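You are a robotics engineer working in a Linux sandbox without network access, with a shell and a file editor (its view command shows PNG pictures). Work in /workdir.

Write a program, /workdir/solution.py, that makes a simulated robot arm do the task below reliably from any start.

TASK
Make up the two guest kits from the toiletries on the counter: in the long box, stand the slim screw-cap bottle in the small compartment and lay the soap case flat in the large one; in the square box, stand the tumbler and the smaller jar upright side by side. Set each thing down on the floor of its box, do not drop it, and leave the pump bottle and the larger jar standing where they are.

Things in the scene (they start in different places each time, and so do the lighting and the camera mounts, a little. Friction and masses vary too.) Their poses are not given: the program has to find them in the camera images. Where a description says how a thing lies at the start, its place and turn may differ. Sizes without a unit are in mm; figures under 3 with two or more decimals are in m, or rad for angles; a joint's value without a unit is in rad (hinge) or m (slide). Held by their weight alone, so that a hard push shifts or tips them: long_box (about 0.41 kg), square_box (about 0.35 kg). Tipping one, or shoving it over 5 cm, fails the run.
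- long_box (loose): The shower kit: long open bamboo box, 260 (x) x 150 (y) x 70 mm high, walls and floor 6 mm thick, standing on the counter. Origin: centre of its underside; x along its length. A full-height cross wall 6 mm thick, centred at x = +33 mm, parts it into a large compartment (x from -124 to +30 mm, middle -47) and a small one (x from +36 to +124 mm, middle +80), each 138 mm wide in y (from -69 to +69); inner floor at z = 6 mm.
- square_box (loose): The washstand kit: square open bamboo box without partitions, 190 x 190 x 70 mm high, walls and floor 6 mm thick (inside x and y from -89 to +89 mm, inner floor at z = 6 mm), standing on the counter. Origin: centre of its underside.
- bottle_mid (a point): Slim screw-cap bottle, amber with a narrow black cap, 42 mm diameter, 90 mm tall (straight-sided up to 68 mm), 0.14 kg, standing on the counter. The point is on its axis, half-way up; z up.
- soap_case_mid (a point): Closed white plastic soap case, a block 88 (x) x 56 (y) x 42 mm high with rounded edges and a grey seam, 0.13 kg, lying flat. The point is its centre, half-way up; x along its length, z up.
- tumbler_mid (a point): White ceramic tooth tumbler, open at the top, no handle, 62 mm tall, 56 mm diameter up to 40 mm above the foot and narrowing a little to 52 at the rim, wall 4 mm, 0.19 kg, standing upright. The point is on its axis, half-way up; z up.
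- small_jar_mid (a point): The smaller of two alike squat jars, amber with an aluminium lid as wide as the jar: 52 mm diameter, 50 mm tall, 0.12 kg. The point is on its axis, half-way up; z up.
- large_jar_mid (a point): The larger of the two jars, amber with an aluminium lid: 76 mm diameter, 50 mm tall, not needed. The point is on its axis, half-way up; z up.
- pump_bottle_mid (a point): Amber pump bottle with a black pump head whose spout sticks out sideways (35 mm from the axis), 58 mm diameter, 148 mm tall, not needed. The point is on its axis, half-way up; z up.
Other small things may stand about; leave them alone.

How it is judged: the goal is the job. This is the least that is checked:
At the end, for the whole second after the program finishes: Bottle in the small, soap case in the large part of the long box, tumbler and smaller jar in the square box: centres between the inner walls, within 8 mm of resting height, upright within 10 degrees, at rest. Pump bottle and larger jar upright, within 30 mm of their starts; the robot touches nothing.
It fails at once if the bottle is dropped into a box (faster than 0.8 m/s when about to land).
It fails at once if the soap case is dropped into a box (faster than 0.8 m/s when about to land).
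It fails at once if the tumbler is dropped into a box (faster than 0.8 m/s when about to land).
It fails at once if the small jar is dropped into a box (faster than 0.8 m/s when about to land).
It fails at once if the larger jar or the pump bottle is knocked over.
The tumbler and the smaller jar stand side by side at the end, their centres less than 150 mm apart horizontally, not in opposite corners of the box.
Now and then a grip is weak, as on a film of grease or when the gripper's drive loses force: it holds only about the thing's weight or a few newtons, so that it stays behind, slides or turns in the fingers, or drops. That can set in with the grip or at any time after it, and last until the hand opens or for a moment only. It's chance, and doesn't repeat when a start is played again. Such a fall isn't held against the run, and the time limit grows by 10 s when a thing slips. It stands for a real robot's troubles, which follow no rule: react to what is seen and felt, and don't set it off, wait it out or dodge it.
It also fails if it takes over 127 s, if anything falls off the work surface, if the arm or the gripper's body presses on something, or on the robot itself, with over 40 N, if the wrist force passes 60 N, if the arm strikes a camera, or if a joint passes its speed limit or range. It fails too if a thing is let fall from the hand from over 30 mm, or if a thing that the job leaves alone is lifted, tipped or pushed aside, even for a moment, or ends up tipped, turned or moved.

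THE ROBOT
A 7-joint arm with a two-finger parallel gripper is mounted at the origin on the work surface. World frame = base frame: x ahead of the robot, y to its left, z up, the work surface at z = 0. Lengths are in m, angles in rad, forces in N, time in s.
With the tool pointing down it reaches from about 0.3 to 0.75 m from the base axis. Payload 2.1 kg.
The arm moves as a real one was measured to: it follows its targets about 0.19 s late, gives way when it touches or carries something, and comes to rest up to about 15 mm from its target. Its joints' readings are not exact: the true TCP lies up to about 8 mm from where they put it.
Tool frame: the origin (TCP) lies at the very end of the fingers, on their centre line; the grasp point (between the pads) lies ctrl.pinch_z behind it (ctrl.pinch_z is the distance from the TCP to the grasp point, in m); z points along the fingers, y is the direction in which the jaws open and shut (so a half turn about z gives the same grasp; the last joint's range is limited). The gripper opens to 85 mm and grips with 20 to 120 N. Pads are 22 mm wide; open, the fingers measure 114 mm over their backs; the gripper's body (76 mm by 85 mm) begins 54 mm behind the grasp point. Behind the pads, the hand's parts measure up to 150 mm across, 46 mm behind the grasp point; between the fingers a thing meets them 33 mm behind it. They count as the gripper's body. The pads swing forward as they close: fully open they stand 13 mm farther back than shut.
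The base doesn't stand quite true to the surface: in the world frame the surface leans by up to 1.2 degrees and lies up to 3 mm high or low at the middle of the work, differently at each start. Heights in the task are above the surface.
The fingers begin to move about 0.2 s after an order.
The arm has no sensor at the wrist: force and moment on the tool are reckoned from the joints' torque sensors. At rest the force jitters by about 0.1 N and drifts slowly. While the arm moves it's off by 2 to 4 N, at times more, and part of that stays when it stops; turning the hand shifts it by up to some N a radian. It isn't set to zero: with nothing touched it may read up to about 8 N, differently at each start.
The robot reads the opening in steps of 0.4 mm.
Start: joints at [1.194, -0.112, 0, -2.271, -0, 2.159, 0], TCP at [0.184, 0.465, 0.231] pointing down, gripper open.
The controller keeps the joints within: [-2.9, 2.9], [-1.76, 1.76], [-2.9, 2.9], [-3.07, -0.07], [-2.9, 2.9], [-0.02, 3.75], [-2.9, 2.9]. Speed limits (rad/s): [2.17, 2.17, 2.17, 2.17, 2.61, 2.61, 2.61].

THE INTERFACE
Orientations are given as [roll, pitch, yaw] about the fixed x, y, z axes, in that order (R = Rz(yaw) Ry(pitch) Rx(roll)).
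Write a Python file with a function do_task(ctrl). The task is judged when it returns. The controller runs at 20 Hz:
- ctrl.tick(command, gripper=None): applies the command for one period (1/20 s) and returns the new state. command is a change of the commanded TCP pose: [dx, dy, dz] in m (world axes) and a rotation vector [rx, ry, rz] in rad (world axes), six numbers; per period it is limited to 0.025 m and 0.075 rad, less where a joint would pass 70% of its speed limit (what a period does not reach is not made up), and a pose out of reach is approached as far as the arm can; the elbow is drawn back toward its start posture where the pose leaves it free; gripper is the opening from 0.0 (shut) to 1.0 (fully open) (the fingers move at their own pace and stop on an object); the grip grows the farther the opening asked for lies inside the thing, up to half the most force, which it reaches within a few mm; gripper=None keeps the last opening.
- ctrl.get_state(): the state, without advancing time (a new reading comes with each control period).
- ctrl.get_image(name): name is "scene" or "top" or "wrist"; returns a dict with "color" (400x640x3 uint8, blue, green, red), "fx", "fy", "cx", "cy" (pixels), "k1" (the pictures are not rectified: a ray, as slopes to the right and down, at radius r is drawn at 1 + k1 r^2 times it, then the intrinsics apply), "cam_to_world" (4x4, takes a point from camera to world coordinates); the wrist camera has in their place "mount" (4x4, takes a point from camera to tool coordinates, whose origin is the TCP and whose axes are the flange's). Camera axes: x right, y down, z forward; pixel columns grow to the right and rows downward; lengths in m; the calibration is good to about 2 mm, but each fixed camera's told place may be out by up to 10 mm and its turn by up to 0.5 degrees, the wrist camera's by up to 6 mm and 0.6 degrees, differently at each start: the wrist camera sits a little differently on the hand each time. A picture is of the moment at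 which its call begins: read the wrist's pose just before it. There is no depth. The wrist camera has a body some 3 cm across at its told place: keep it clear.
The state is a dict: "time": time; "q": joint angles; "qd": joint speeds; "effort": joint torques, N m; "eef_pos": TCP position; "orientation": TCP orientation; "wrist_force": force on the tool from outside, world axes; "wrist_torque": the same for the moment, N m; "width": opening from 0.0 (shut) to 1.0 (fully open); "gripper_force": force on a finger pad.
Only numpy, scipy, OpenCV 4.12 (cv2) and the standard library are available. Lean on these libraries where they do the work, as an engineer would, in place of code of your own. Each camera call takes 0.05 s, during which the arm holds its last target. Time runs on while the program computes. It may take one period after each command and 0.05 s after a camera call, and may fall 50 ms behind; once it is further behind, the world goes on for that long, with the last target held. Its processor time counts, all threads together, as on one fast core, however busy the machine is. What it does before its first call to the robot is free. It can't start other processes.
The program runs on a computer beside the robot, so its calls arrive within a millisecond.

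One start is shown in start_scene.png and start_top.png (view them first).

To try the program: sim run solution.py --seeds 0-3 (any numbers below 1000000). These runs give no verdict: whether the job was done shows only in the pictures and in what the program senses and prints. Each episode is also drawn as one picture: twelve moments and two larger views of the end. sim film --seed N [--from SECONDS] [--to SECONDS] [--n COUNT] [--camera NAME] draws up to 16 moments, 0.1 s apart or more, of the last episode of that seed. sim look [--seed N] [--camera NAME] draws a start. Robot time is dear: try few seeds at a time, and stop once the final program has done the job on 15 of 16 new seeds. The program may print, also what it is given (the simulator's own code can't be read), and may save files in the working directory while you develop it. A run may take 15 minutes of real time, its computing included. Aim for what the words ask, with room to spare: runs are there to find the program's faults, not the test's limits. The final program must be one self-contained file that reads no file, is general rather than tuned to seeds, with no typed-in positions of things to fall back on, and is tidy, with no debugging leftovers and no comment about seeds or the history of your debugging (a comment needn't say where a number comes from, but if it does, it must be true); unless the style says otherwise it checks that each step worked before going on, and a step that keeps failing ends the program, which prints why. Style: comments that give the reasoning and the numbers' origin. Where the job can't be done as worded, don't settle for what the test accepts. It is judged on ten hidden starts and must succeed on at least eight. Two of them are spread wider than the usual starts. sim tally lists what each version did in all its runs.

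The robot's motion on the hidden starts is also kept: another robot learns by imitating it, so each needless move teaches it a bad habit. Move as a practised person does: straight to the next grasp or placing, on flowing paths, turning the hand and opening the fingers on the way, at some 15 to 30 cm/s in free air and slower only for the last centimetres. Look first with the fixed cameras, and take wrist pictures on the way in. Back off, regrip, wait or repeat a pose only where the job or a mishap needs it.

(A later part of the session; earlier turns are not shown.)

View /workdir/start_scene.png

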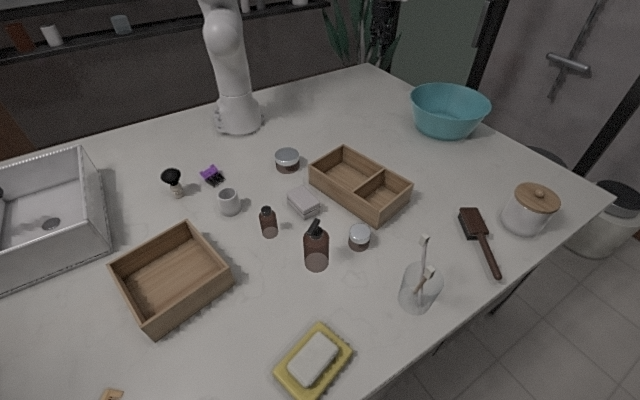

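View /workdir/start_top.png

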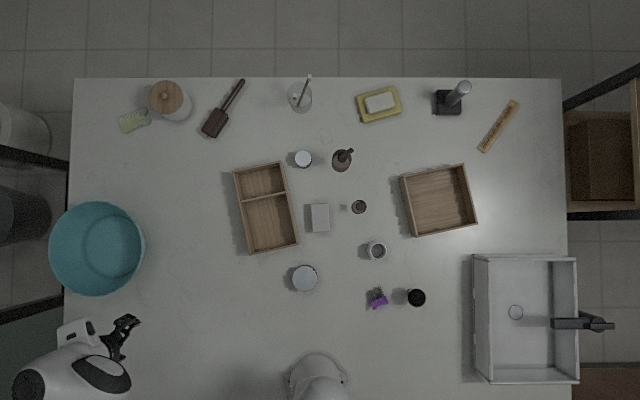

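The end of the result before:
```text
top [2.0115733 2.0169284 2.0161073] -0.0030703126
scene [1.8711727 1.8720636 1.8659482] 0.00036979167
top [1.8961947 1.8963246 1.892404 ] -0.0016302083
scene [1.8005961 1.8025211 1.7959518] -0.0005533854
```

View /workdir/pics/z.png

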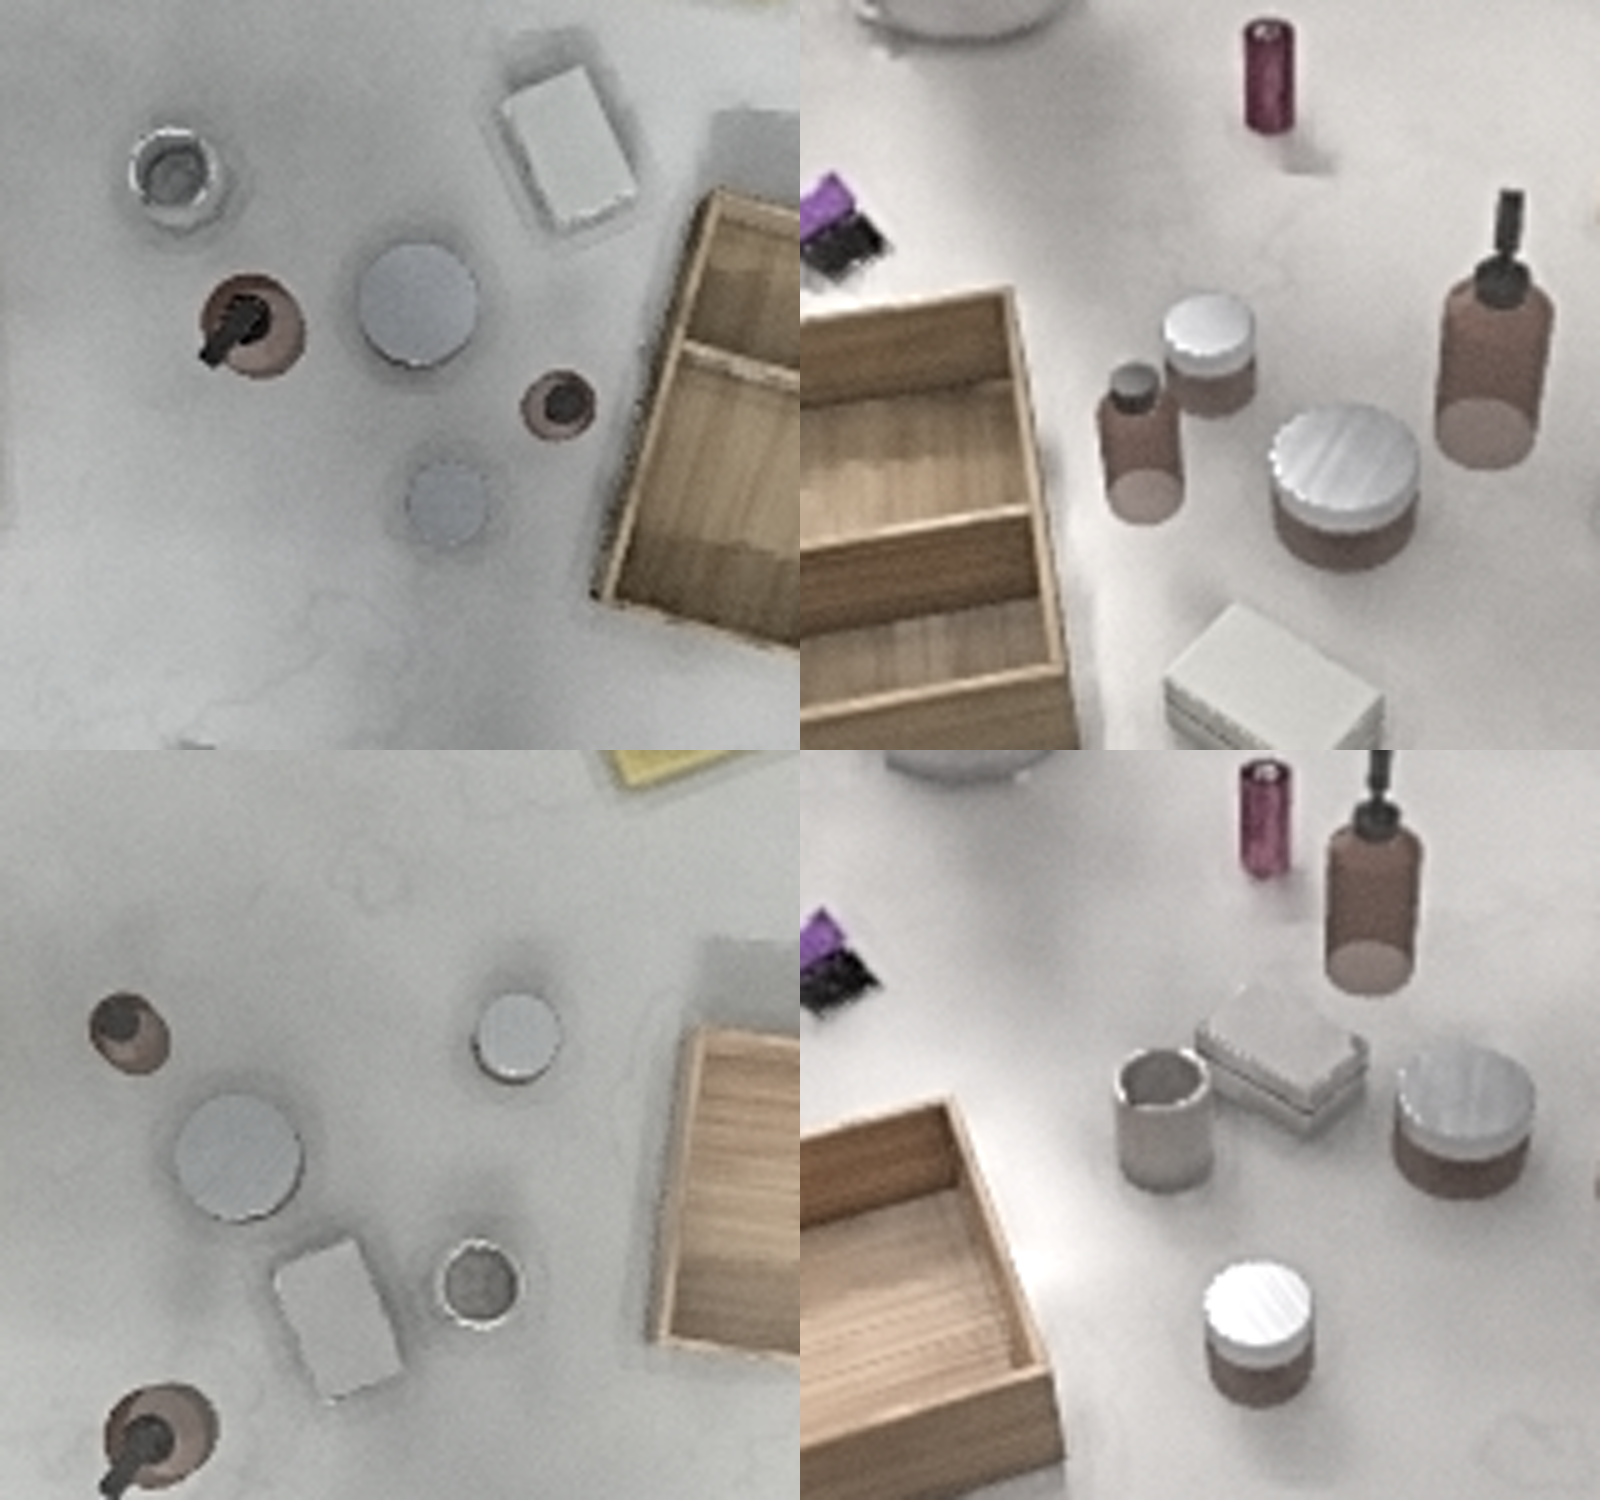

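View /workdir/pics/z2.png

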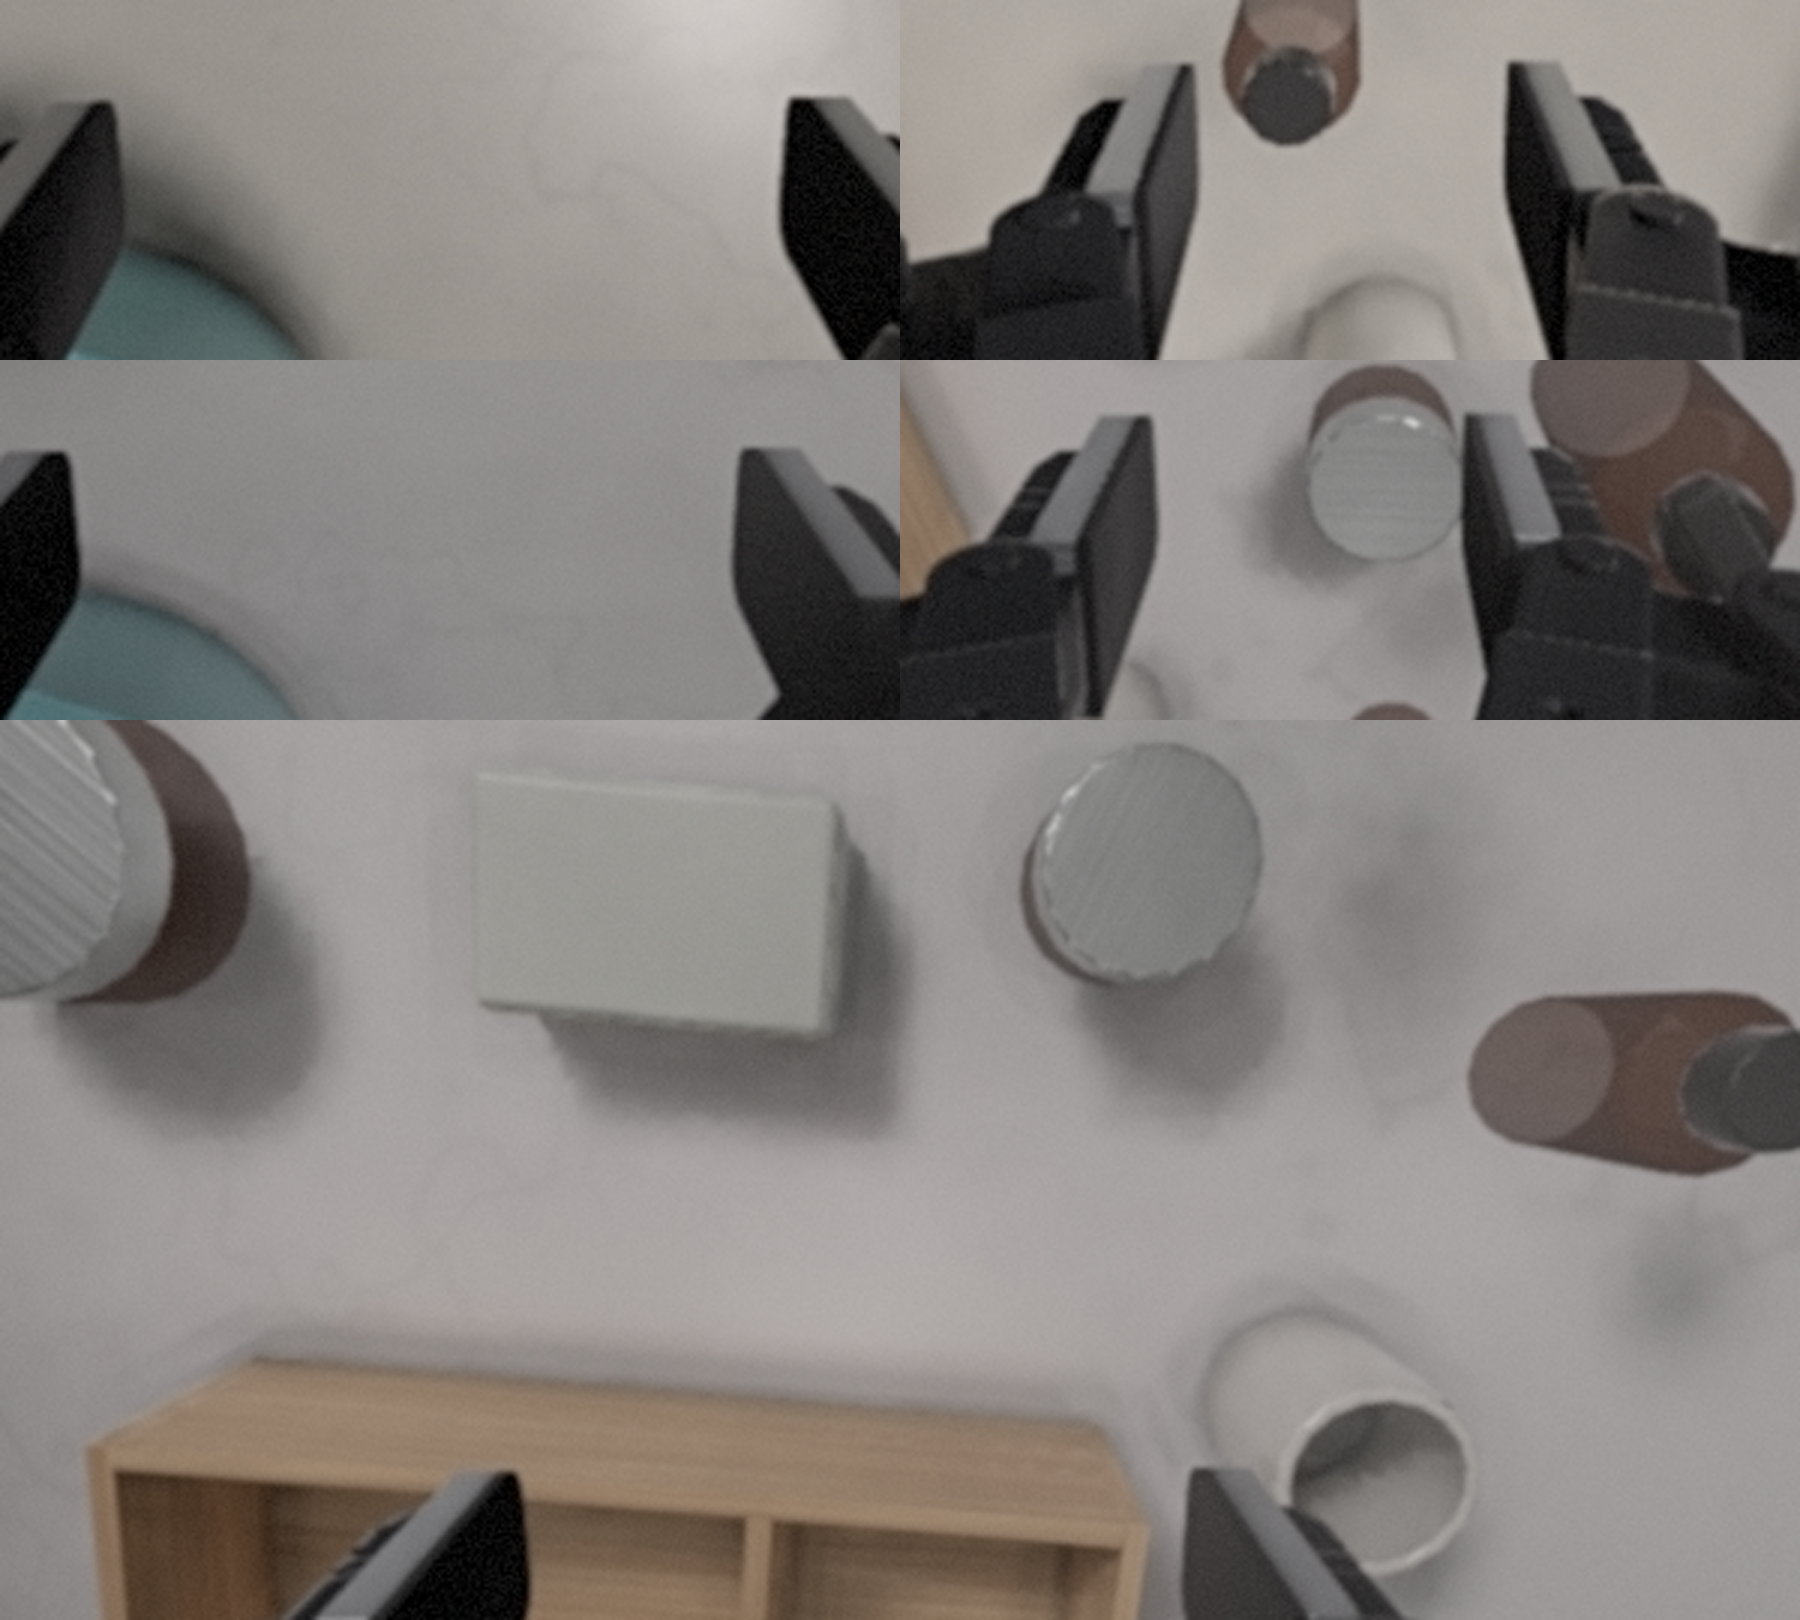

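```bash
cd /workdir; cat > p1_vision.py <<'E'
"""Make up two guest kits: bottle and soap case into the long box, tumbler and small jar into the square one.

Everything is planned in the counter's frame (z = 0 on the counter). The two fixed cameras give a map of the
things by fitting their known outlines. Wrist pictures, taken while moving, tell where the hand really is in
that map, which takes out the errors of the joint readings, the camera mounts and the counter's lean.
Lengths are in m, angles in rad.
"""
import cv2
import numpy as np
from scipy import ndimage
from scipy.spatial.transform import Rotation

cv2.setNumThreads(1)        # the time of all threads is charged, so more of them gain nothing


class Failure(Exception):
    """A step that cannot be done or keeps failing; the text says why."""


# ---------------------------------------------------------------- poses (4x4 matrices)

def pose(position=(0, 0, 0), rotvec=(0, 0, 0)):
    T = np.eye(4)
    T[:3, :3] = cv2.Rodrigues(np.array(rotvec, float))[0]
    T[:3, 3] = position
    return T


def inverse(T):
    out = np.eye(4)
    out[:3, :3] = T[:3, :3].T
    out[:3, 3] = -T[:3, :3].T @ T[:3, 3]
    return out


def apply(T, points):
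    return points @ T[:3, :3].T + T[:3, 3]


def rotvec_of(T):
    return Rotation.from_matrix(T[:3, :3]).as_rotvec()


def nudged(T, step):
    """T shifted by step[:3] and turned about its own origin by step[3:], both in the parent's axes."""
    out = pose(rotvec=step[3:]) @ T
    out[:3, 3] = T[:3, 3] + step[:3]
    return out


def difference(A, B):
    """The step that nudges B onto A."""
    return np.r_[A[:3, 3] - B[:3, 3], rotvec_of(A @ inverse(B))]


def yaw_of(T):
    return np.arctan2(T[1, 0], T[0, 0])


def wrap(angle):
    return (angle + np.pi) % (2 * np.pi) - np.pi


def grid(*axes):
    return np.stack(np.meshgrid(*axes, indexing="ij"), -1).reshape(-1, len(axes))


# ---------------------------------------------------------------- shapes
# A shape has its origin in the middle of its underside. edges(eye) gives the edges seen from a point as rows
# of (point, tangent, direction away from the material, flag for "outline of wood"); patches(eye) gives points
# whose colour is known; distance(points) is the signed distance to the solid.

UP = np.array([0.0, 0.0, 1.0])
PLAIN, AMBER, DARK = range(3)


def edge_rows(points, tangent, outward, wood=False):
    rows = np.empty((len(points), 10))
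    rows[:, :3], rows[:, 3:6], rows[:, 6:9], rows[:, 9] = points, tangent, outward, wood
    return rows


def prism_distance(sideways, z, bottom, top):
    vertical = np.maximum(bottom - z, z - top)
    return (np.hypot(np.maximum(sideways, 0), np.maximum(vertical, 0))
            + np.minimum(np.maximum(sideways, vertical), 0))


def rectangle_distance(x, y, half):
    return prism_distance(np.abs(x) - half[0], y, -half[1], half[1])


class Round:
    """A turned shape. rings: (radius, z, side it shows from: 1 above, -1 below, 0 only the near half);
    walls: (radius, z, radius, z) of straight sides; solids: (radius, z0, z1); bands: (radius, z, colour)."""
    turns = (0.0,)

    def __init__(self, rings, walls, solids, bands):
        self.walls, self.solids, self.bands = walls, solids, np.array(bands)
        self.radius, self.height = solids[0][0], max(s[2] for s in solids)
        self.width = 2 * self.radius
        rows, sides = [], []
        for r, z, side in rings:
            a = np.linspace(0, 2 * np.pi, int(2 * np.pi * r / 0.006), endpoint=False)
            out = np.c_[np.cos(a), np.sin(a), 0 * a]
            rows.append(edge_rows(r * out + z * UP, np.cross(UP, out), out))
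            sides += [side] * len(a)
        self.rings, self.sides = np.vstack(rows), np.array(sides)

    def edges(self, eye):
        to_eye = eye - self.rings[:, :3]
        rows = [self.rings[((to_eye * self.rings[:, 6:9]).sum(1) > 0) | (self.sides * to_eye[:, 2] > 0)]]
        reach, bearing = np.hypot(*eye[:2]), np.arctan2(eye[1], eye[0])
        for r0, z0, r1, z1 in self.walls:
            if reach > 1.2 * r0:
                u = np.arange(0.003, z1 - z0, 0.006)[:, None] / (z1 - z0)
                for a in bearing + np.arccos(r0 / reach) * np.array([-1, 1]):
                    out = np.array([np.cos(a), np.sin(a), 0])
                    along = (r1 - r0) * out + (z1 - z0) * UP
                    rows.append(edge_rows(r0 * out + z0 * UP + u * along, along / (z1 - z0), out))
        return np.vstack(rows)

    def patches(self, eye):
        """Bands on the side count only when seen obliquely; radius 0 stands for the middle of the top."""
        bands = self.bands[(self.bands[:, 0] == 0) | (np.hypot(*eye[:2]) > 0.5 * abs(eye[2]))]
        a = np.arctan2(eye[1], eye[0]) + np.array([-0.6, 0, 0.6])
        r, z, colour = np.repeat(bands, 3, 0).T
        a = np.tile(a, len(bands))
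        return np.c_[r * np.cos(a), r * np.sin(a), z], colour.astype(int)

    def distance(self, p):
        r = np.hypot(p[..., 0], p[..., 1])
        return np.min([prism_distance(r - radius, p[..., 2], z0, z1) for radius, z0, z1 in self.solids], 0)


class Block:
    """A cuboid. Each edge is stored with the normals of its two faces, which decide whether it shows."""
    turns = np.arange(0, np.pi, np.pi / 16)

    def __init__(self, size, spacing=0.006):
        self.half, self.height, self.width = np.array(size) / 2, size[2], size[1]
        self.radius = np.hypot(*self.half[:2])
        rows, faces = [], []
        for axis in range(3):
            along, a, b = np.roll(np.eye(3), -axis, 0)
            s = np.linspace(-1, 1, int(size[axis] / spacing))[1:-1, None] * along
            for i, j in grid([-1, 1], [-1, 1]):
                rows.append(edge_rows((s + i * a + j * b + UP) * self.half, along, i * a + j * b))
                faces += [(i * a, j * b)] * len(s)
        self.rows, self.faces = np.vstack(rows), np.array(faces)

    def facing(self, eye):
        return (np.einsum("nfk,nk->nf", self.faces, eye - self.rows[:, :3]) > 0).sum(1)

    def edges(self, eye):
        return self.rows[self.facing(eye) > 0]

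    def patches(self, eye):
        points = (grid([-0.6, 0, 0.6], [-0.5, 0.5], [0]) + UP) * self.half
        return points, np.full(len(points), PLAIN)

    def distance(self, p):
        return prism_distance(rectangle_distance(p[..., 0], p[..., 1], self.half), p[..., 2], 0, self.height)


class Box(Block):
    """An open bamboo box; cells are its compartments as (middle x, half length, half width)."""
    FLOOR = 0.006

    def __init__(self, size, cells):
        super().__init__(size, spacing=0.010)
        self.cells = cells

    def edges(self, eye):
        """Only the outline: the wood's colour marks it whatever the light and the shadows do."""
        rows = self.rows[self.facing(eye) == 1]
        rows[:, 9] = True
        return rows

    def distance(self, p):
        d = super().distance(p)
        for x, *half in self.cells:
            hollow = prism_distance(rectangle_distance(p[..., 0] - x, p[..., 1], half), p[..., 2], self.FLOOR, 1)
            d = np.maximum(d, -hollow)
        return d


def jar(r):
    return Round(rings=[(r, 0, -1), (r, 0.036, 0), (r, 0.050, 1)], walls=[(r, 0, r, 0.050)],
                 solids=[(r, 0, 0.050)], bands=[(r, 0.010, AMBER), (r, 0.022, AMBER), (0, 0.050, PLAIN)])


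# Main sizes are the task's; lid seams, caps and the pump's shoulder were read off the camera pictures.
BOXES = {
    "long box": Box((0.260, 0.150, 0.070), [(-0.047, 0.077, 0.069), (0.080, 0.044, 0.069)]),
    "square box": Box((0.190, 0.190, 0.070), [(0.0, 0.089, 0.089)]),
}
TOILETRIES = {
    "pump bottle": Round(rings=[(0.029, 0, 1)], walls=[(0.029, 0, 0.029, 0.100)],
                         solids=[(0.029, 0, 0.125), (0.037, 0.125, 0.148)],
                         bands=[(0.029, 0.030, AMBER), (0.029, 0.085, AMBER), (0, 0.120, DARK)]),
    "large jar": jar(0.038),
    "small jar": jar(0.026),
    "bottle": Round(rings=[(0.021, 0, 1), (0.012, 0.090, 1)], walls=[(0.021, 0, 0.021, 0.068)],
                    solids=[(0.021, 0, 0.076), (0.012, 0.076, 0.090)],
                    bands=[(0.021, 0.020, AMBER), (0.021, 0.050, AMBER), (0, 0.088, DARK)]),
    "tumbler": Round(rings=[(0.028, 0, -1), (0.026, 0.062, 1), (0.022, 0.062, 1)],
                     walls=[(0.028, 0, 0.028, 0.040), (0.028, 0.040, 0.026, 0.062)], solids=[(0.028, 0, 0.062)],
                     bands=[(0.028, 0.012, PLAIN), (0.028, 0.030, PLAIN), (0, 0.062, PLAIN)]),
    "soap case": Block((0.088, 0.056, 0.042)),
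}


class Thing:
    def __init__(self, name, shape, T):
        self.name, self.shape, self.T = name, shape, T

    def distance(self, points):
        return self.shape.distance(apply(inverse(self.T), points))

    def middle(self):
        return apply(self.T, UP * self.shape.height / 2)


# ---------------------------------------------------------------- pictures

def sample(image, pixels):
    return cv2.remap(image, pixels.astype(np.float32), None, cv2.INTER_LINEAR, borderMode=cv2.BORDER_REPLICATE)


class View:
    """One picture (or the mean of several) and the pose T of its camera."""
    # Channels: brightness, red-blue and green-magenta. Colour is nearly free of noise, so it weighs more.
    MIX = np.array([[0.114, 0.587, 0.299], [-1.5, 0, 1.5], [-1.0, 2.0, -1.0]], np.float32)

    def __init__(self, shots, T):
        shot = shots[0]
        self.T, self.k1 = T, shot["k1"]
        self.focal, self.centre = np.array([shot["fx"], shot["fy"]]), np.array([shot["cx"], shot["cy"]])
        colour = sum(s["color"].astype(np.float32) for s in shots)
        # The middle of each picture is mostly counter: scale it to a neutral 128, which undoes the lighting.
        counter = np.median(colour[80:260:4, 160:480:4].reshape(-1, 3), 0)
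        self.image = cv2.transform(colour, self.MIX * (128 / counter))
        self.usable = np.zeros(colour.shape[:2], np.uint8)
        self.usable[4:-4, 4:-4] = 1
        self.cue_maps = None

    def project(self, points):
        p = apply(inverse(self.T), points)
        slope = p[..., :2] / np.maximum(p[..., 2:], 0.01)
        r2 = np.minimum((slope ** 2).sum(-1, keepdims=True), 3.0)
        return slope * (1 + self.k1 * r2) * self.focal + self.centre

    def rays(self, pixels):
        """Directions in the camera's own frame, scaled to depth 1."""
        drawn = slope = (pixels - self.centre) / self.focal
        for _ in range(3):
            slope = drawn / (1 + self.k1 * (slope ** 2).sum(-1, keepdims=True))
        return np.c_[slope, np.ones(len(slope))]

    def on_plane(self, pixels, z):
        rays = self.rays(pixels) @ self.T[:3, :3].T
        return self.T[:3, 3] + rays * ((z - self.T[2, 3]) / rays[:, 2:])

    def index(self, pixels):
        """Flat indices of the nearest pixels; whatever lies outside lands on the unusable border."""
        h, w = self.usable.shape
        u, v = np.rint(pixels[..., 0]).astype(int), np.rint(pixels[..., 1]).astype(int)
        return np.clip(v, 0, h - 1) * w + np.clip(u, 0, w - 1)

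    def cues(self):
        """Maps for searching: edge direction (as a doubled angle, so that light-on-dark equals dark-on-light,
        and saturating, so that a faint edge counts like a strong one), and the fit to each colour, -1..1."""
        if self.cue_maps is None:
            smooth = cv2.GaussianBlur(self.image, (0, 0), 0.6)
            gx, gy = (cv2.Sobel(smooth, -1, dx, 1 - dx, scale=1 / 8) for dx in (1, 0))
            xx, yy, xy = (cv2.transform(m, np.ones((1, 3))) for m in (gx * gx, gy * gy, gx * gy))
            direction = np.dstack([xx - yy, 2 * xy]) * (self.usable / (xx + yy + 2.5 ** 2))[..., None]
            direction = cv2.GaussianBlur(direction, (0, 0), 0.7)
            light, red, green = cv2.split(smooth)
            red, green = red / (light + 10), green / (light + 10)
            amber = np.minimum((red - 0.14) / 0.08, (green + 0.45) / 0.1)
            plain = np.minimum((0.22 - np.hypot(red, green)) / 0.08, (light - 45) / 15)
            colours = np.clip([plain, amber, (85 - light) / 20], -1, 1) * self.usable
            self.cue_maps = (direction[..., 0] + 1j * direction[..., 1]).ravel(), colours.reshape(3, -1)
        return self.cue_maps

    def outline(self, thing, others=()):
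        """The thing's edges not hidden by others: points in space, pixels, outward normals, wood flags."""
        eye = self.T[:3, 3]
        rows = thing.shape.edges(apply(inverse(thing.T), eye))
        points = apply(thing.T, rows[:, :3])
        keep = self.unhidden(points, thing, others)
        rows, points = rows[keep], points[keep]
        R = thing.T[:3, :3].T
        pixels, ahead, outside = self.project(np.array([points, points + 1e-3 * rows[:, 3:6] @ R,
                                                        points + 1e-3 * rows[:, 6:9] @ R]))
        normals = (ahead - pixels)[:, ::-1] * [1, -1]
        normals /= np.linalg.norm(normals, axis=1, keepdims=True) + 1e-9
        normals[((outside - pixels) * normals).sum(1) < 0] *= -1
        return points, pixels, normals, rows[:, 9] > 0

    def unhidden(self, points, thing, others):
        keep = np.ones(len(points), bool)
        others = [o for o in others if o is not thing]
        if others:
            rays = self.T[:3, 3] - points
            rays /= np.linalg.norm(rays, axis=1, keepdims=True)
            for other in others:
                # Only rays that pass the other's bounding sphere need to be followed.
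                to_other = other.middle() - points
                bound = np.hypot(other.shape.radius, other.shape.height / 2) + 0.003
                along = (to_other * rays).sum(1)
                near = np.flatnonzero((to_other ** 2).sum(1) - np.maximum(along, 0) ** 2 < bound ** 2)
                if len(near):
                    s = np.maximum(along[near, None] + np.arange(-bound, bound, 0.010), 0.012)
                    keep[near] &= other.distance(points[near, None] + s[..., None] * rays[near, None]).min(1) > 0.003
        return keep

    def edge_offsets(self, pixels, normals, wood, reach):
        """How far along each normal the best edge lies within reach pixels, and a weight 0..1 for it."""
        s = np.arange(-reach - 1.0, reach + 1.01, 0.5)
        profile = sample(self.image, pixels[:, None] + s[:, None] * normals[:, None])
        slope = profile[:, 2:] - profile[:, :-2]
        strength = np.where(wood[:, None], np.maximum(-slope[..., 1], 0), np.linalg.norm(slope, axis=2))
        s = s[1:-1]
        left, mid, right = strength[:, :-2], strength[:, 1:-1], strength[:, 2:]
        merit = np.where((mid >= left) & (mid > right), mid / (mid + 6), 0) * np.exp(-(s[1:-1] / reach) ** 2)
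        at = np.arange(len(pixels)), merit.argmax(1)
        left, mid, right = left[at], mid[at], right[at]
        offset = s[1:-1][at[1]] + 0.25 * (right - left) / np.maximum(2 * mid - left - right, 1e-3)
        weight = (merit[at] > 0) * mid ** 2 / (mid ** 2 + 5 ** 2) * self.usable.ravel()[self.index(pixels)]
        return np.clip(offset, -reach, reach), weight


def fit(views, things, view_sigma, thing_sigma, reaches, others=()):
    """Adjust the poses of cameras and things so that the modelled edges fall on the pictured ones.

    Robust Gauss-Newton with the search along each edge's normal narrowing through `reaches` (pixels). The
    sigmas say how far each of the six pose coordinates may be from its starting value. Returns the share of
    the edges in view that were met, and their number.
    """
    bodies = [*views, *things]
    sigma = np.r_[np.tile(view_sigma, len(views)), np.tile(thing_sigma, len(things))]
    moved = np.zeros(len(sigma))
    met = count = 0
    for reach in reaches:
        blocks = []
        for i, view in enumerate(views):
            eye, R = view.T[:3, 3], view.T[:3, :3]
            for j, thing in enumerate(things, len(views)):
                points, pixels, normals, wood = view.outline(thing, [*things, *others])
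                shown = view.usable.ravel()[view.index(pixels)] > 0
                if shown.sum() < 6:
                    continue
                points, pixels, normals, wood = points[shown], pixels[shown], normals[shown], wood[shown]
                offset, weight = view.edge_offsets(pixels, normals, wood, reach)
                p = (points - eye) @ R
                n = normals * view.focal / p[:, 2:]
                pull = np.c_[n, -(n * p[:, :2]).sum(1) / p[:, 2]] @ R.T      # pixels per metre of the point
                J = np.zeros((len(points), len(sigma)))
                J[:, 6 * i:6 * i + 6] = -np.c_[pull, np.cross(points - eye, pull)]
                J[:, 6 * j:6 * j + 6] = np.c_[pull, np.cross(points - thing.T[:3, 3], pull)]
                blocks.append((J * sigma, offset, weight))
        if not blocks:
            return 0.0, 0
        J, offset, weight = (np.concatenate(part) for part in zip(*blocks))
        step = np.zeros(len(sigma))
        for _ in range(4):
            # Neighbouring edge points share their errors, so each counts as good to 2 pixels only.
            w = weight / (1 + ((offset - J @ step) / (0.35 * reach)) ** 2) ** 2 / 2.0 ** 2
            step = np.linalg.solve(J.T @ (J * w[:, None]) + np.eye(len(sigma)), J.T @ (w * offset) - moved)
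        moved += step
        for body, delta in zip(bodies, (step * sigma).reshape(-1, 6)):
            body.T = nudged(body.T, delta)
        met, count = np.mean((np.abs(offset - J @ step) < 1.2) & (weight > 0.3)), len(offset)
    return met, count


def likeness(thing, views, places, others=()):
    """How well the pictures show the thing if it is moved to each of some nearby places; about 0 if not at all."""
    edge_sum, colour_sum = np.zeros((2, len(places)))
    edge_count = colour_count = 0
    for view in views:
        direction, colours = view.cues()
        shift = view.project(places + thing.middle() - thing.T[:3, 3]) - view.project(thing.middle())
        _, pixels, normals, _ = view.outline(thing, others)
        wanted = (normals[:, 0] - 1j * normals[:, 1]) ** 2
        at = view.index(pixels + shift[:, None])
        edge_sum += (direction[at] * wanted).real.sum(1)
        edge_count += view.usable.ravel()[at].sum(1)
        points, colour = thing.shape.patches(apply(inverse(thing.T), view.T[:3, 3]))
        points = apply(thing.T, points)
        keep = view.unhidden(points, thing, others)
        at = view.index(view.project(points[keep]) + shift[:, None])
        colour_sum += colours[colour[keep], at].sum(1)
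        colour_count += view.usable.ravel()[at].sum(1)
    # The 10 added keeps a few chance matches of a mostly hidden outline from scoring high.
    return edge_sum / (edge_count + 10) - 0.3 * (colour_count - colour_sum) / (colour_count + 1)


LEVEL = np.array([1, 1, 0, 0, 0, 1])        # the pose coordinates that a thing resting on the counter has free
FIXED = np.zeros(6)


def candidates(name, views, places, others, rest=np.eye(4), turns=None, count=5):
    """The likeliest poses of a toiletry, resting in attitude `rest` on one of the places, refined by fitting."""
    shape = TOILETRIES[name]
    turns = shape.turns if turns is None else turns
    scores = np.zeros((len(places), len(turns)))
    # Over a tile the outline keeps its shape well enough to be merely slid across the pictures.
    tiles = np.floor(places[:, :2] / 0.08) @ [1, 1000]
    for tile in np.unique(tiles):
        members = tiles == tile
        for k, turn in enumerate(turns):
            thing = Thing(name, shape, pose(places[members].mean(0), turn * UP) @ rest)
            scores[members, k] = likeness(thing, views, places[members] + thing.T[:3, 3] - places[members].mean(0))
    found = []
    for _ in range(count):
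        i, k = np.unravel_index(scores.argmax(), scores.shape)
        scores[np.linalg.norm(places - places[i], axis=1) < 0.02] = -9
        thing = Thing(name, shape, pose(places[i], turns[k] * UP) @ rest)
        fit(views, [thing], FIXED, LEVEL * [0.005, 0.005, 0, 0, 0, 0.1 * (len(turns) > 1)], (2, 1.5), others)
        found.append(thing)
    return found


def score(thing, views, others):
    return likeness(thing, views, thing.T[None, :3, 3], others)[0]


def slide_camera(view, things, span):
    """Shift a camera horizontally, by up to span, to where the outlines match best: a start for fit()."""
    direction, _ = view.cues()
    shifts = grid(*[np.arange(-span, span + 1e-6, 0.002)] * 2, [0])
    total = np.zeros(len(shifts))
    for thing in things:
        _, pixels, normals, _ = view.outline(thing, things)
        slide = view.project(thing.middle() - shifts) - view.project(thing.middle())
        total += (direction[view.index(pixels + slide[:, None])] * (normals[:, 0] - 1j * normals[:, 1]) ** 2).real.sum(1)
    view.T = nudged(view.T, np.r_[shifts[total.argmax()], 0, 0, 0])


def find_boxes(top):
    """The boxes are the two wood-coloured rectangles of the right size in the top view."""
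    light, red, green = cv2.split(cv2.GaussianBlur(top.image, (0, 0), 1.0))
    wood = ((red > 0.36 * light) & (np.abs(green) < 0.45 * red)).astype(np.uint8)
    wood = cv2.morphologyEx(wood, cv2.MORPH_CLOSE, np.ones((3, 3)))
    wood = cv2.morphologyEx(wood, cv2.MORPH_OPEN, cv2.getStructuringElement(cv2.MORPH_ELLIPSE, (9, 9)))
    wood = cv2.GaussianBlur(wood.astype(np.float32), (0, 0), 1.5)
    # The mask is laid out flat at rim height, 5 mm a cell, and matched with each box at every turn.
    cell, xs, ys = 0.005, np.arange(0.15, 0.9, 0.005), np.arange(-0.65, 0.65, 0.005)
    flat = sample(wood, top.project(grid(xs, ys, [0.06])).reshape(len(xs), len(ys), 2))
    offsets = grid(*[np.arange(-36, 37) * cell] * 2, [0])
    boxes = []
    for name, shape in BOXES.items():
        best = (0.0, None)
        for turn in np.arange(0, np.pi, np.pi / 36):
            p = apply(pose(rotvec=-turn * UP), offsets)
            d = rectangle_distance(p[:, 0], p[:, 1], shape.half).reshape(73, 73)
            kernel = (d < 0) * 1.0 - ((d >= 0.005) & (d < 0.025))
            match = cv2.filter2D(flat, -1, (kernel / (d < 0).sum()).astype(np.float32), borderType=cv2.BORDER_CONSTANT)
            i, j = np.unravel_index(match.argmax(), match.shape)
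            if match[i, j] > best[0]:
                best = (match[i, j], pose((xs[i], ys[j], 0), turn * UP))
        if best[0] < 0.7:
            raise Failure(f"the {name} is not to be seen")
        boxes.append(Thing(name, shape, best[1]))
    return boxes


def orient_long_box(box, views):
    """Turn the box's frame so that the cross wall lies at +33 mm: its top shows as a sharp line across the box."""
    def line(x):
        points = apply(box.T, grid(x + np.arange(-0.012, 0.0121, 0.002), np.linspace(-0.05, 0.05, 15), [0.07]))
        profiles = [sample(v.image, v.project(points).reshape(13, 15, 2))[..., 0].mean(1) for v in views]
        return sum(p[4:9].max() - (p[:3].mean() + p[-3:].mean()) / 2 + np.abs(np.diff(p)).max() for p in profiles)
    if line(-0.033) > line(0.033):
        box.T = box.T @ pose(rotvec=np.pi * UP)


def busy_places(view, places):
    """The places with some edge near them in the view; bare counter need not be searched."""
    direction, _ = view.cues()
    edginess = cv2.blur(np.abs(direction).reshape(view.usable.shape), (21, 21))
    return places[edginess.ravel()[view.index(view.project(places + 0.045 * UP))] > 0.12]


def work_area():
    """A 4 mm grid over what lies ahead of the robot and within its reach of 0.3 to 0.75 m, with a margin."""
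    places = grid(np.arange(0.24, 0.78, 0.004), np.arange(-0.44, 0.44, 0.004), [0.0])
    reach = np.hypot(places[:, 0], places[:, 1])
    return places[(reach > 0.28) & (reach < 0.78)]


# A fixed camera's told pose is out by up to 10 mm and 0.5 degrees, and the counter leans by up to 1.2 degrees.
FIXED_CAMERA_SIGMA = np.array([0.010, 0.010, 0.008, 0.010, 0.010, 0.006])
SURE = 0.2      # likeness below which a thing counts as not found


def survey(top, scene):
    """Find all eight things. The boxes come first, since they bring the two cameras into agreement."""
    views = [top, scene]
    things = find_boxes(top)
    fit([top], things, FIXED, LEVEL * 0.05, (5, 3))
    slide_camera(scene, things, 0.04)
    fit(views, things, FIXED_CAMERA_SIGMA, LEVEL * 0.05, (5, 4, 3, 2))
    orient_long_box(things[0], views)

    places = busy_places(top, work_area())
    for box in things:
        p = apply(inverse(box.T), places)
        places = places[rectangle_distance(p[:, 0], p[:, 1], box.shape.half) > 0.018]
    pool = []
    for name, shape in TOILETRIES.items():
        pool += candidates(name, views, places, things)
    # The clearest find is accepted first; it then rules out rivals on its spot and explains what it hides.
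    while len(things) < len(BOXES) + len(TOILETRIES):
        scores = [score(c, views, things) for c in pool]
        if not pool or max(scores) < SURE:
            missing = [name for name in TOILETRIES if name not in [t.name for t in things]]
            raise Failure("not found in the pictures: " + ", ".join(missing))
        best = pool[int(np.argmax(scores))]
        things.append(best)
        pool = [c for c in pool if c.name != best.name and best.distance(c.middle()) > c.shape.width / 2 - 0.008]
    fit(views, things, FIXED_CAMERA_SIGMA / 3, LEVEL * [0.005, 0.005, 0, 0, 0, 0.1], (2, 1.5))
    return {thing.name: thing for thing in things}
E
cat > tv.py <<'E'
import sys,pickle,time,numpy as np,cv2
import p1_vision as S
np.set_printoptions(precision=3,suppress=True,linewidth=200)
def overlay(v,img,things,box,z):
    x0,y0,x1,y1=box
    im=cv2.resize(np.clip(img[y0:y1,x0:x1]*1.3,0,255).astype(np.uint8),None,fx=z,fy=z,interpolation=cv2.INTER_CUBIC)
    for t in things:
        for p in v.outline(t,things)[1]:
            cv2.circle(im,tuple(int(a) for a in ((p-[x0,y0]+.5)*z)),1,(0,255,0),-1 if z>3 else 0) if z>3 else im.__setitem__((min(max(int((p[1]-y0+.5)*z),0),im.shape[0]-1),min(max(int((p[0]-x0+.5)*z),0),im.shape[1]-1)),(0,255,0))
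        cv2.putText(im,t.name[:2],tuple(int(a) for a in (v.project(S.apply(t.T,np.array([.08*(t.name=='long box'),0,.03])))-[x0,y0])*z),0,.45,(0,0,255))
    return im
def load(s):
    d=pickle.load(open(f'data/s{s}.pkl','rb'))
    return d,[S.View(d[n],np.array(d[n][0]['cam_to_world'])) for n in ('top','scene')]
if __name__=='__main__':
  ims=[];M={}
  for s in eval(sys.argv[1]):
    d,V=load(s); t=time.process_time()
    try: th=S.survey(*V)
    except S.Failure as e: print(s,e); continue
    T=list(th.values()); M[s]=(th,[v.T for v in V])
    print(s,'%.2fs'%(time.process_time()-t),' '.join('%s %.2f'%(k[:2],S.score(th[k],V,T)) for k in S.TOILETRIES), 'yaw %.2f'%S.yaw_of(th['long box'].T))
    z=float(sys.argv[2])
    ims.append(np.hstack([overlay(V[0],d['top'][0]['color'],T,(160,110,470,310),z),overlay(V[1],d['scene'][0]['color'],T,(110,110,450,310),z)]))
  pickle.dump(M,open('data/maps.pkl','wb'))
  cv2.imwrite('pics/o.png',np.vstack(ims[:4]))
E
OMP_NUM_THREADS=1 python3 tv.py "[18,6,0,20]+list(range(24))" 2.6
```

View /workdir/pics/o.png

```text
18 2.31s pu 0.59 la 0.51 sm 0.40 bo 0.50 tu 0.47 so 0.52 yaw -0.30
6 the square box is not to be seen
0 2.39s pu 0.54 la 0.49 sm 0.53 bo 0.44 tu 0.64 so 0.47 yaw -0.34
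20 the long box is not to be seen
0 2.34s pu 0.54 la 0.49 sm 0.53 bo 0.44 tu 0.64 so 0.47 yaw -0.34
1 2.42s pu 0.67 la 0.57 sm 0.38 bo 0.57 tu 0.60 so 0.53 yaw 0.31
2 2.49s pu 0.65 la 0.59 sm 0.56 bo 0.63 tu 0.56 so 0.67 yaw -0.28
3 2.15s pu 0.68 la 0.58 sm 0.33 bo 0.57 tu 0.52 so 0.51 yaw 0.06
4 2.48s pu 0.61 la 0.53 sm 0.46 bo 0.56 tu 0.55 so 0.64 yaw -0.30
5 the square box is not to be seen
6 the square box is not to be seen
7 2.25s pu 0.71 la 0.53 sm 0.40 bo 0.59 tu 0.53 so 0.52 yaw -0.20
8 2.17s pu 0.65 la 0.50 sm 0.33 bo 0.54 tu 0.57 so 0.55 yaw 0.19
9 2.27s pu 0.63 la 0.60 sm 0.58 bo 0.60 tu 0.58 so 0.60 yaw 0.19
10 2.78s pu 0.59 la 0.42 sm 0.38 bo 0.24 tu 0.65 so 0.61 yaw -0.25
11 1.94s pu 0.70 la 0.58 sm 0.42 bo 0.68 tu 0.60 so 0.52 yaw -0.32
12 2.07s pu 0.76 la 0.63 sm 0.50 bo 0.57 tu 0.51 so 0.50 yaw -0.23
13 1.95s pu 0.62 la 0.48 sm 0.38 bo 0.56 tu 0.55 so 0.58 yaw -0.17
14 2.08s pu 0.72 la 0.55 sm 0.40 bo 0.58 tu 0.64 so 0.60 yaw 0.26
15 the square box is not to be seen
16 2.11s pu 0.71 la 0.50 sm 0.54 bo 0.60 tu 0.54 so 0.49 yaw -0.11
17 the long box is not to be seen
18 2.69s pu 0.59 la 0.51 sm 0.40 bo 0.50 tu 0.47 so 0.52 yaw -0.30
19 2.43s pu 0.64 la 0.64 sm 0.48 bo 0.61 tu 0.61 so 0.58 yaw -0.30
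20 the long box is not to be seen
21 the long box is not to be seen
22 2.52s pu 0.58 la 0.47 sm 0.40 bo 0.58 tu 0.59 so 0.55 yaw 0.11
23 not found in the pictures: small jar
```

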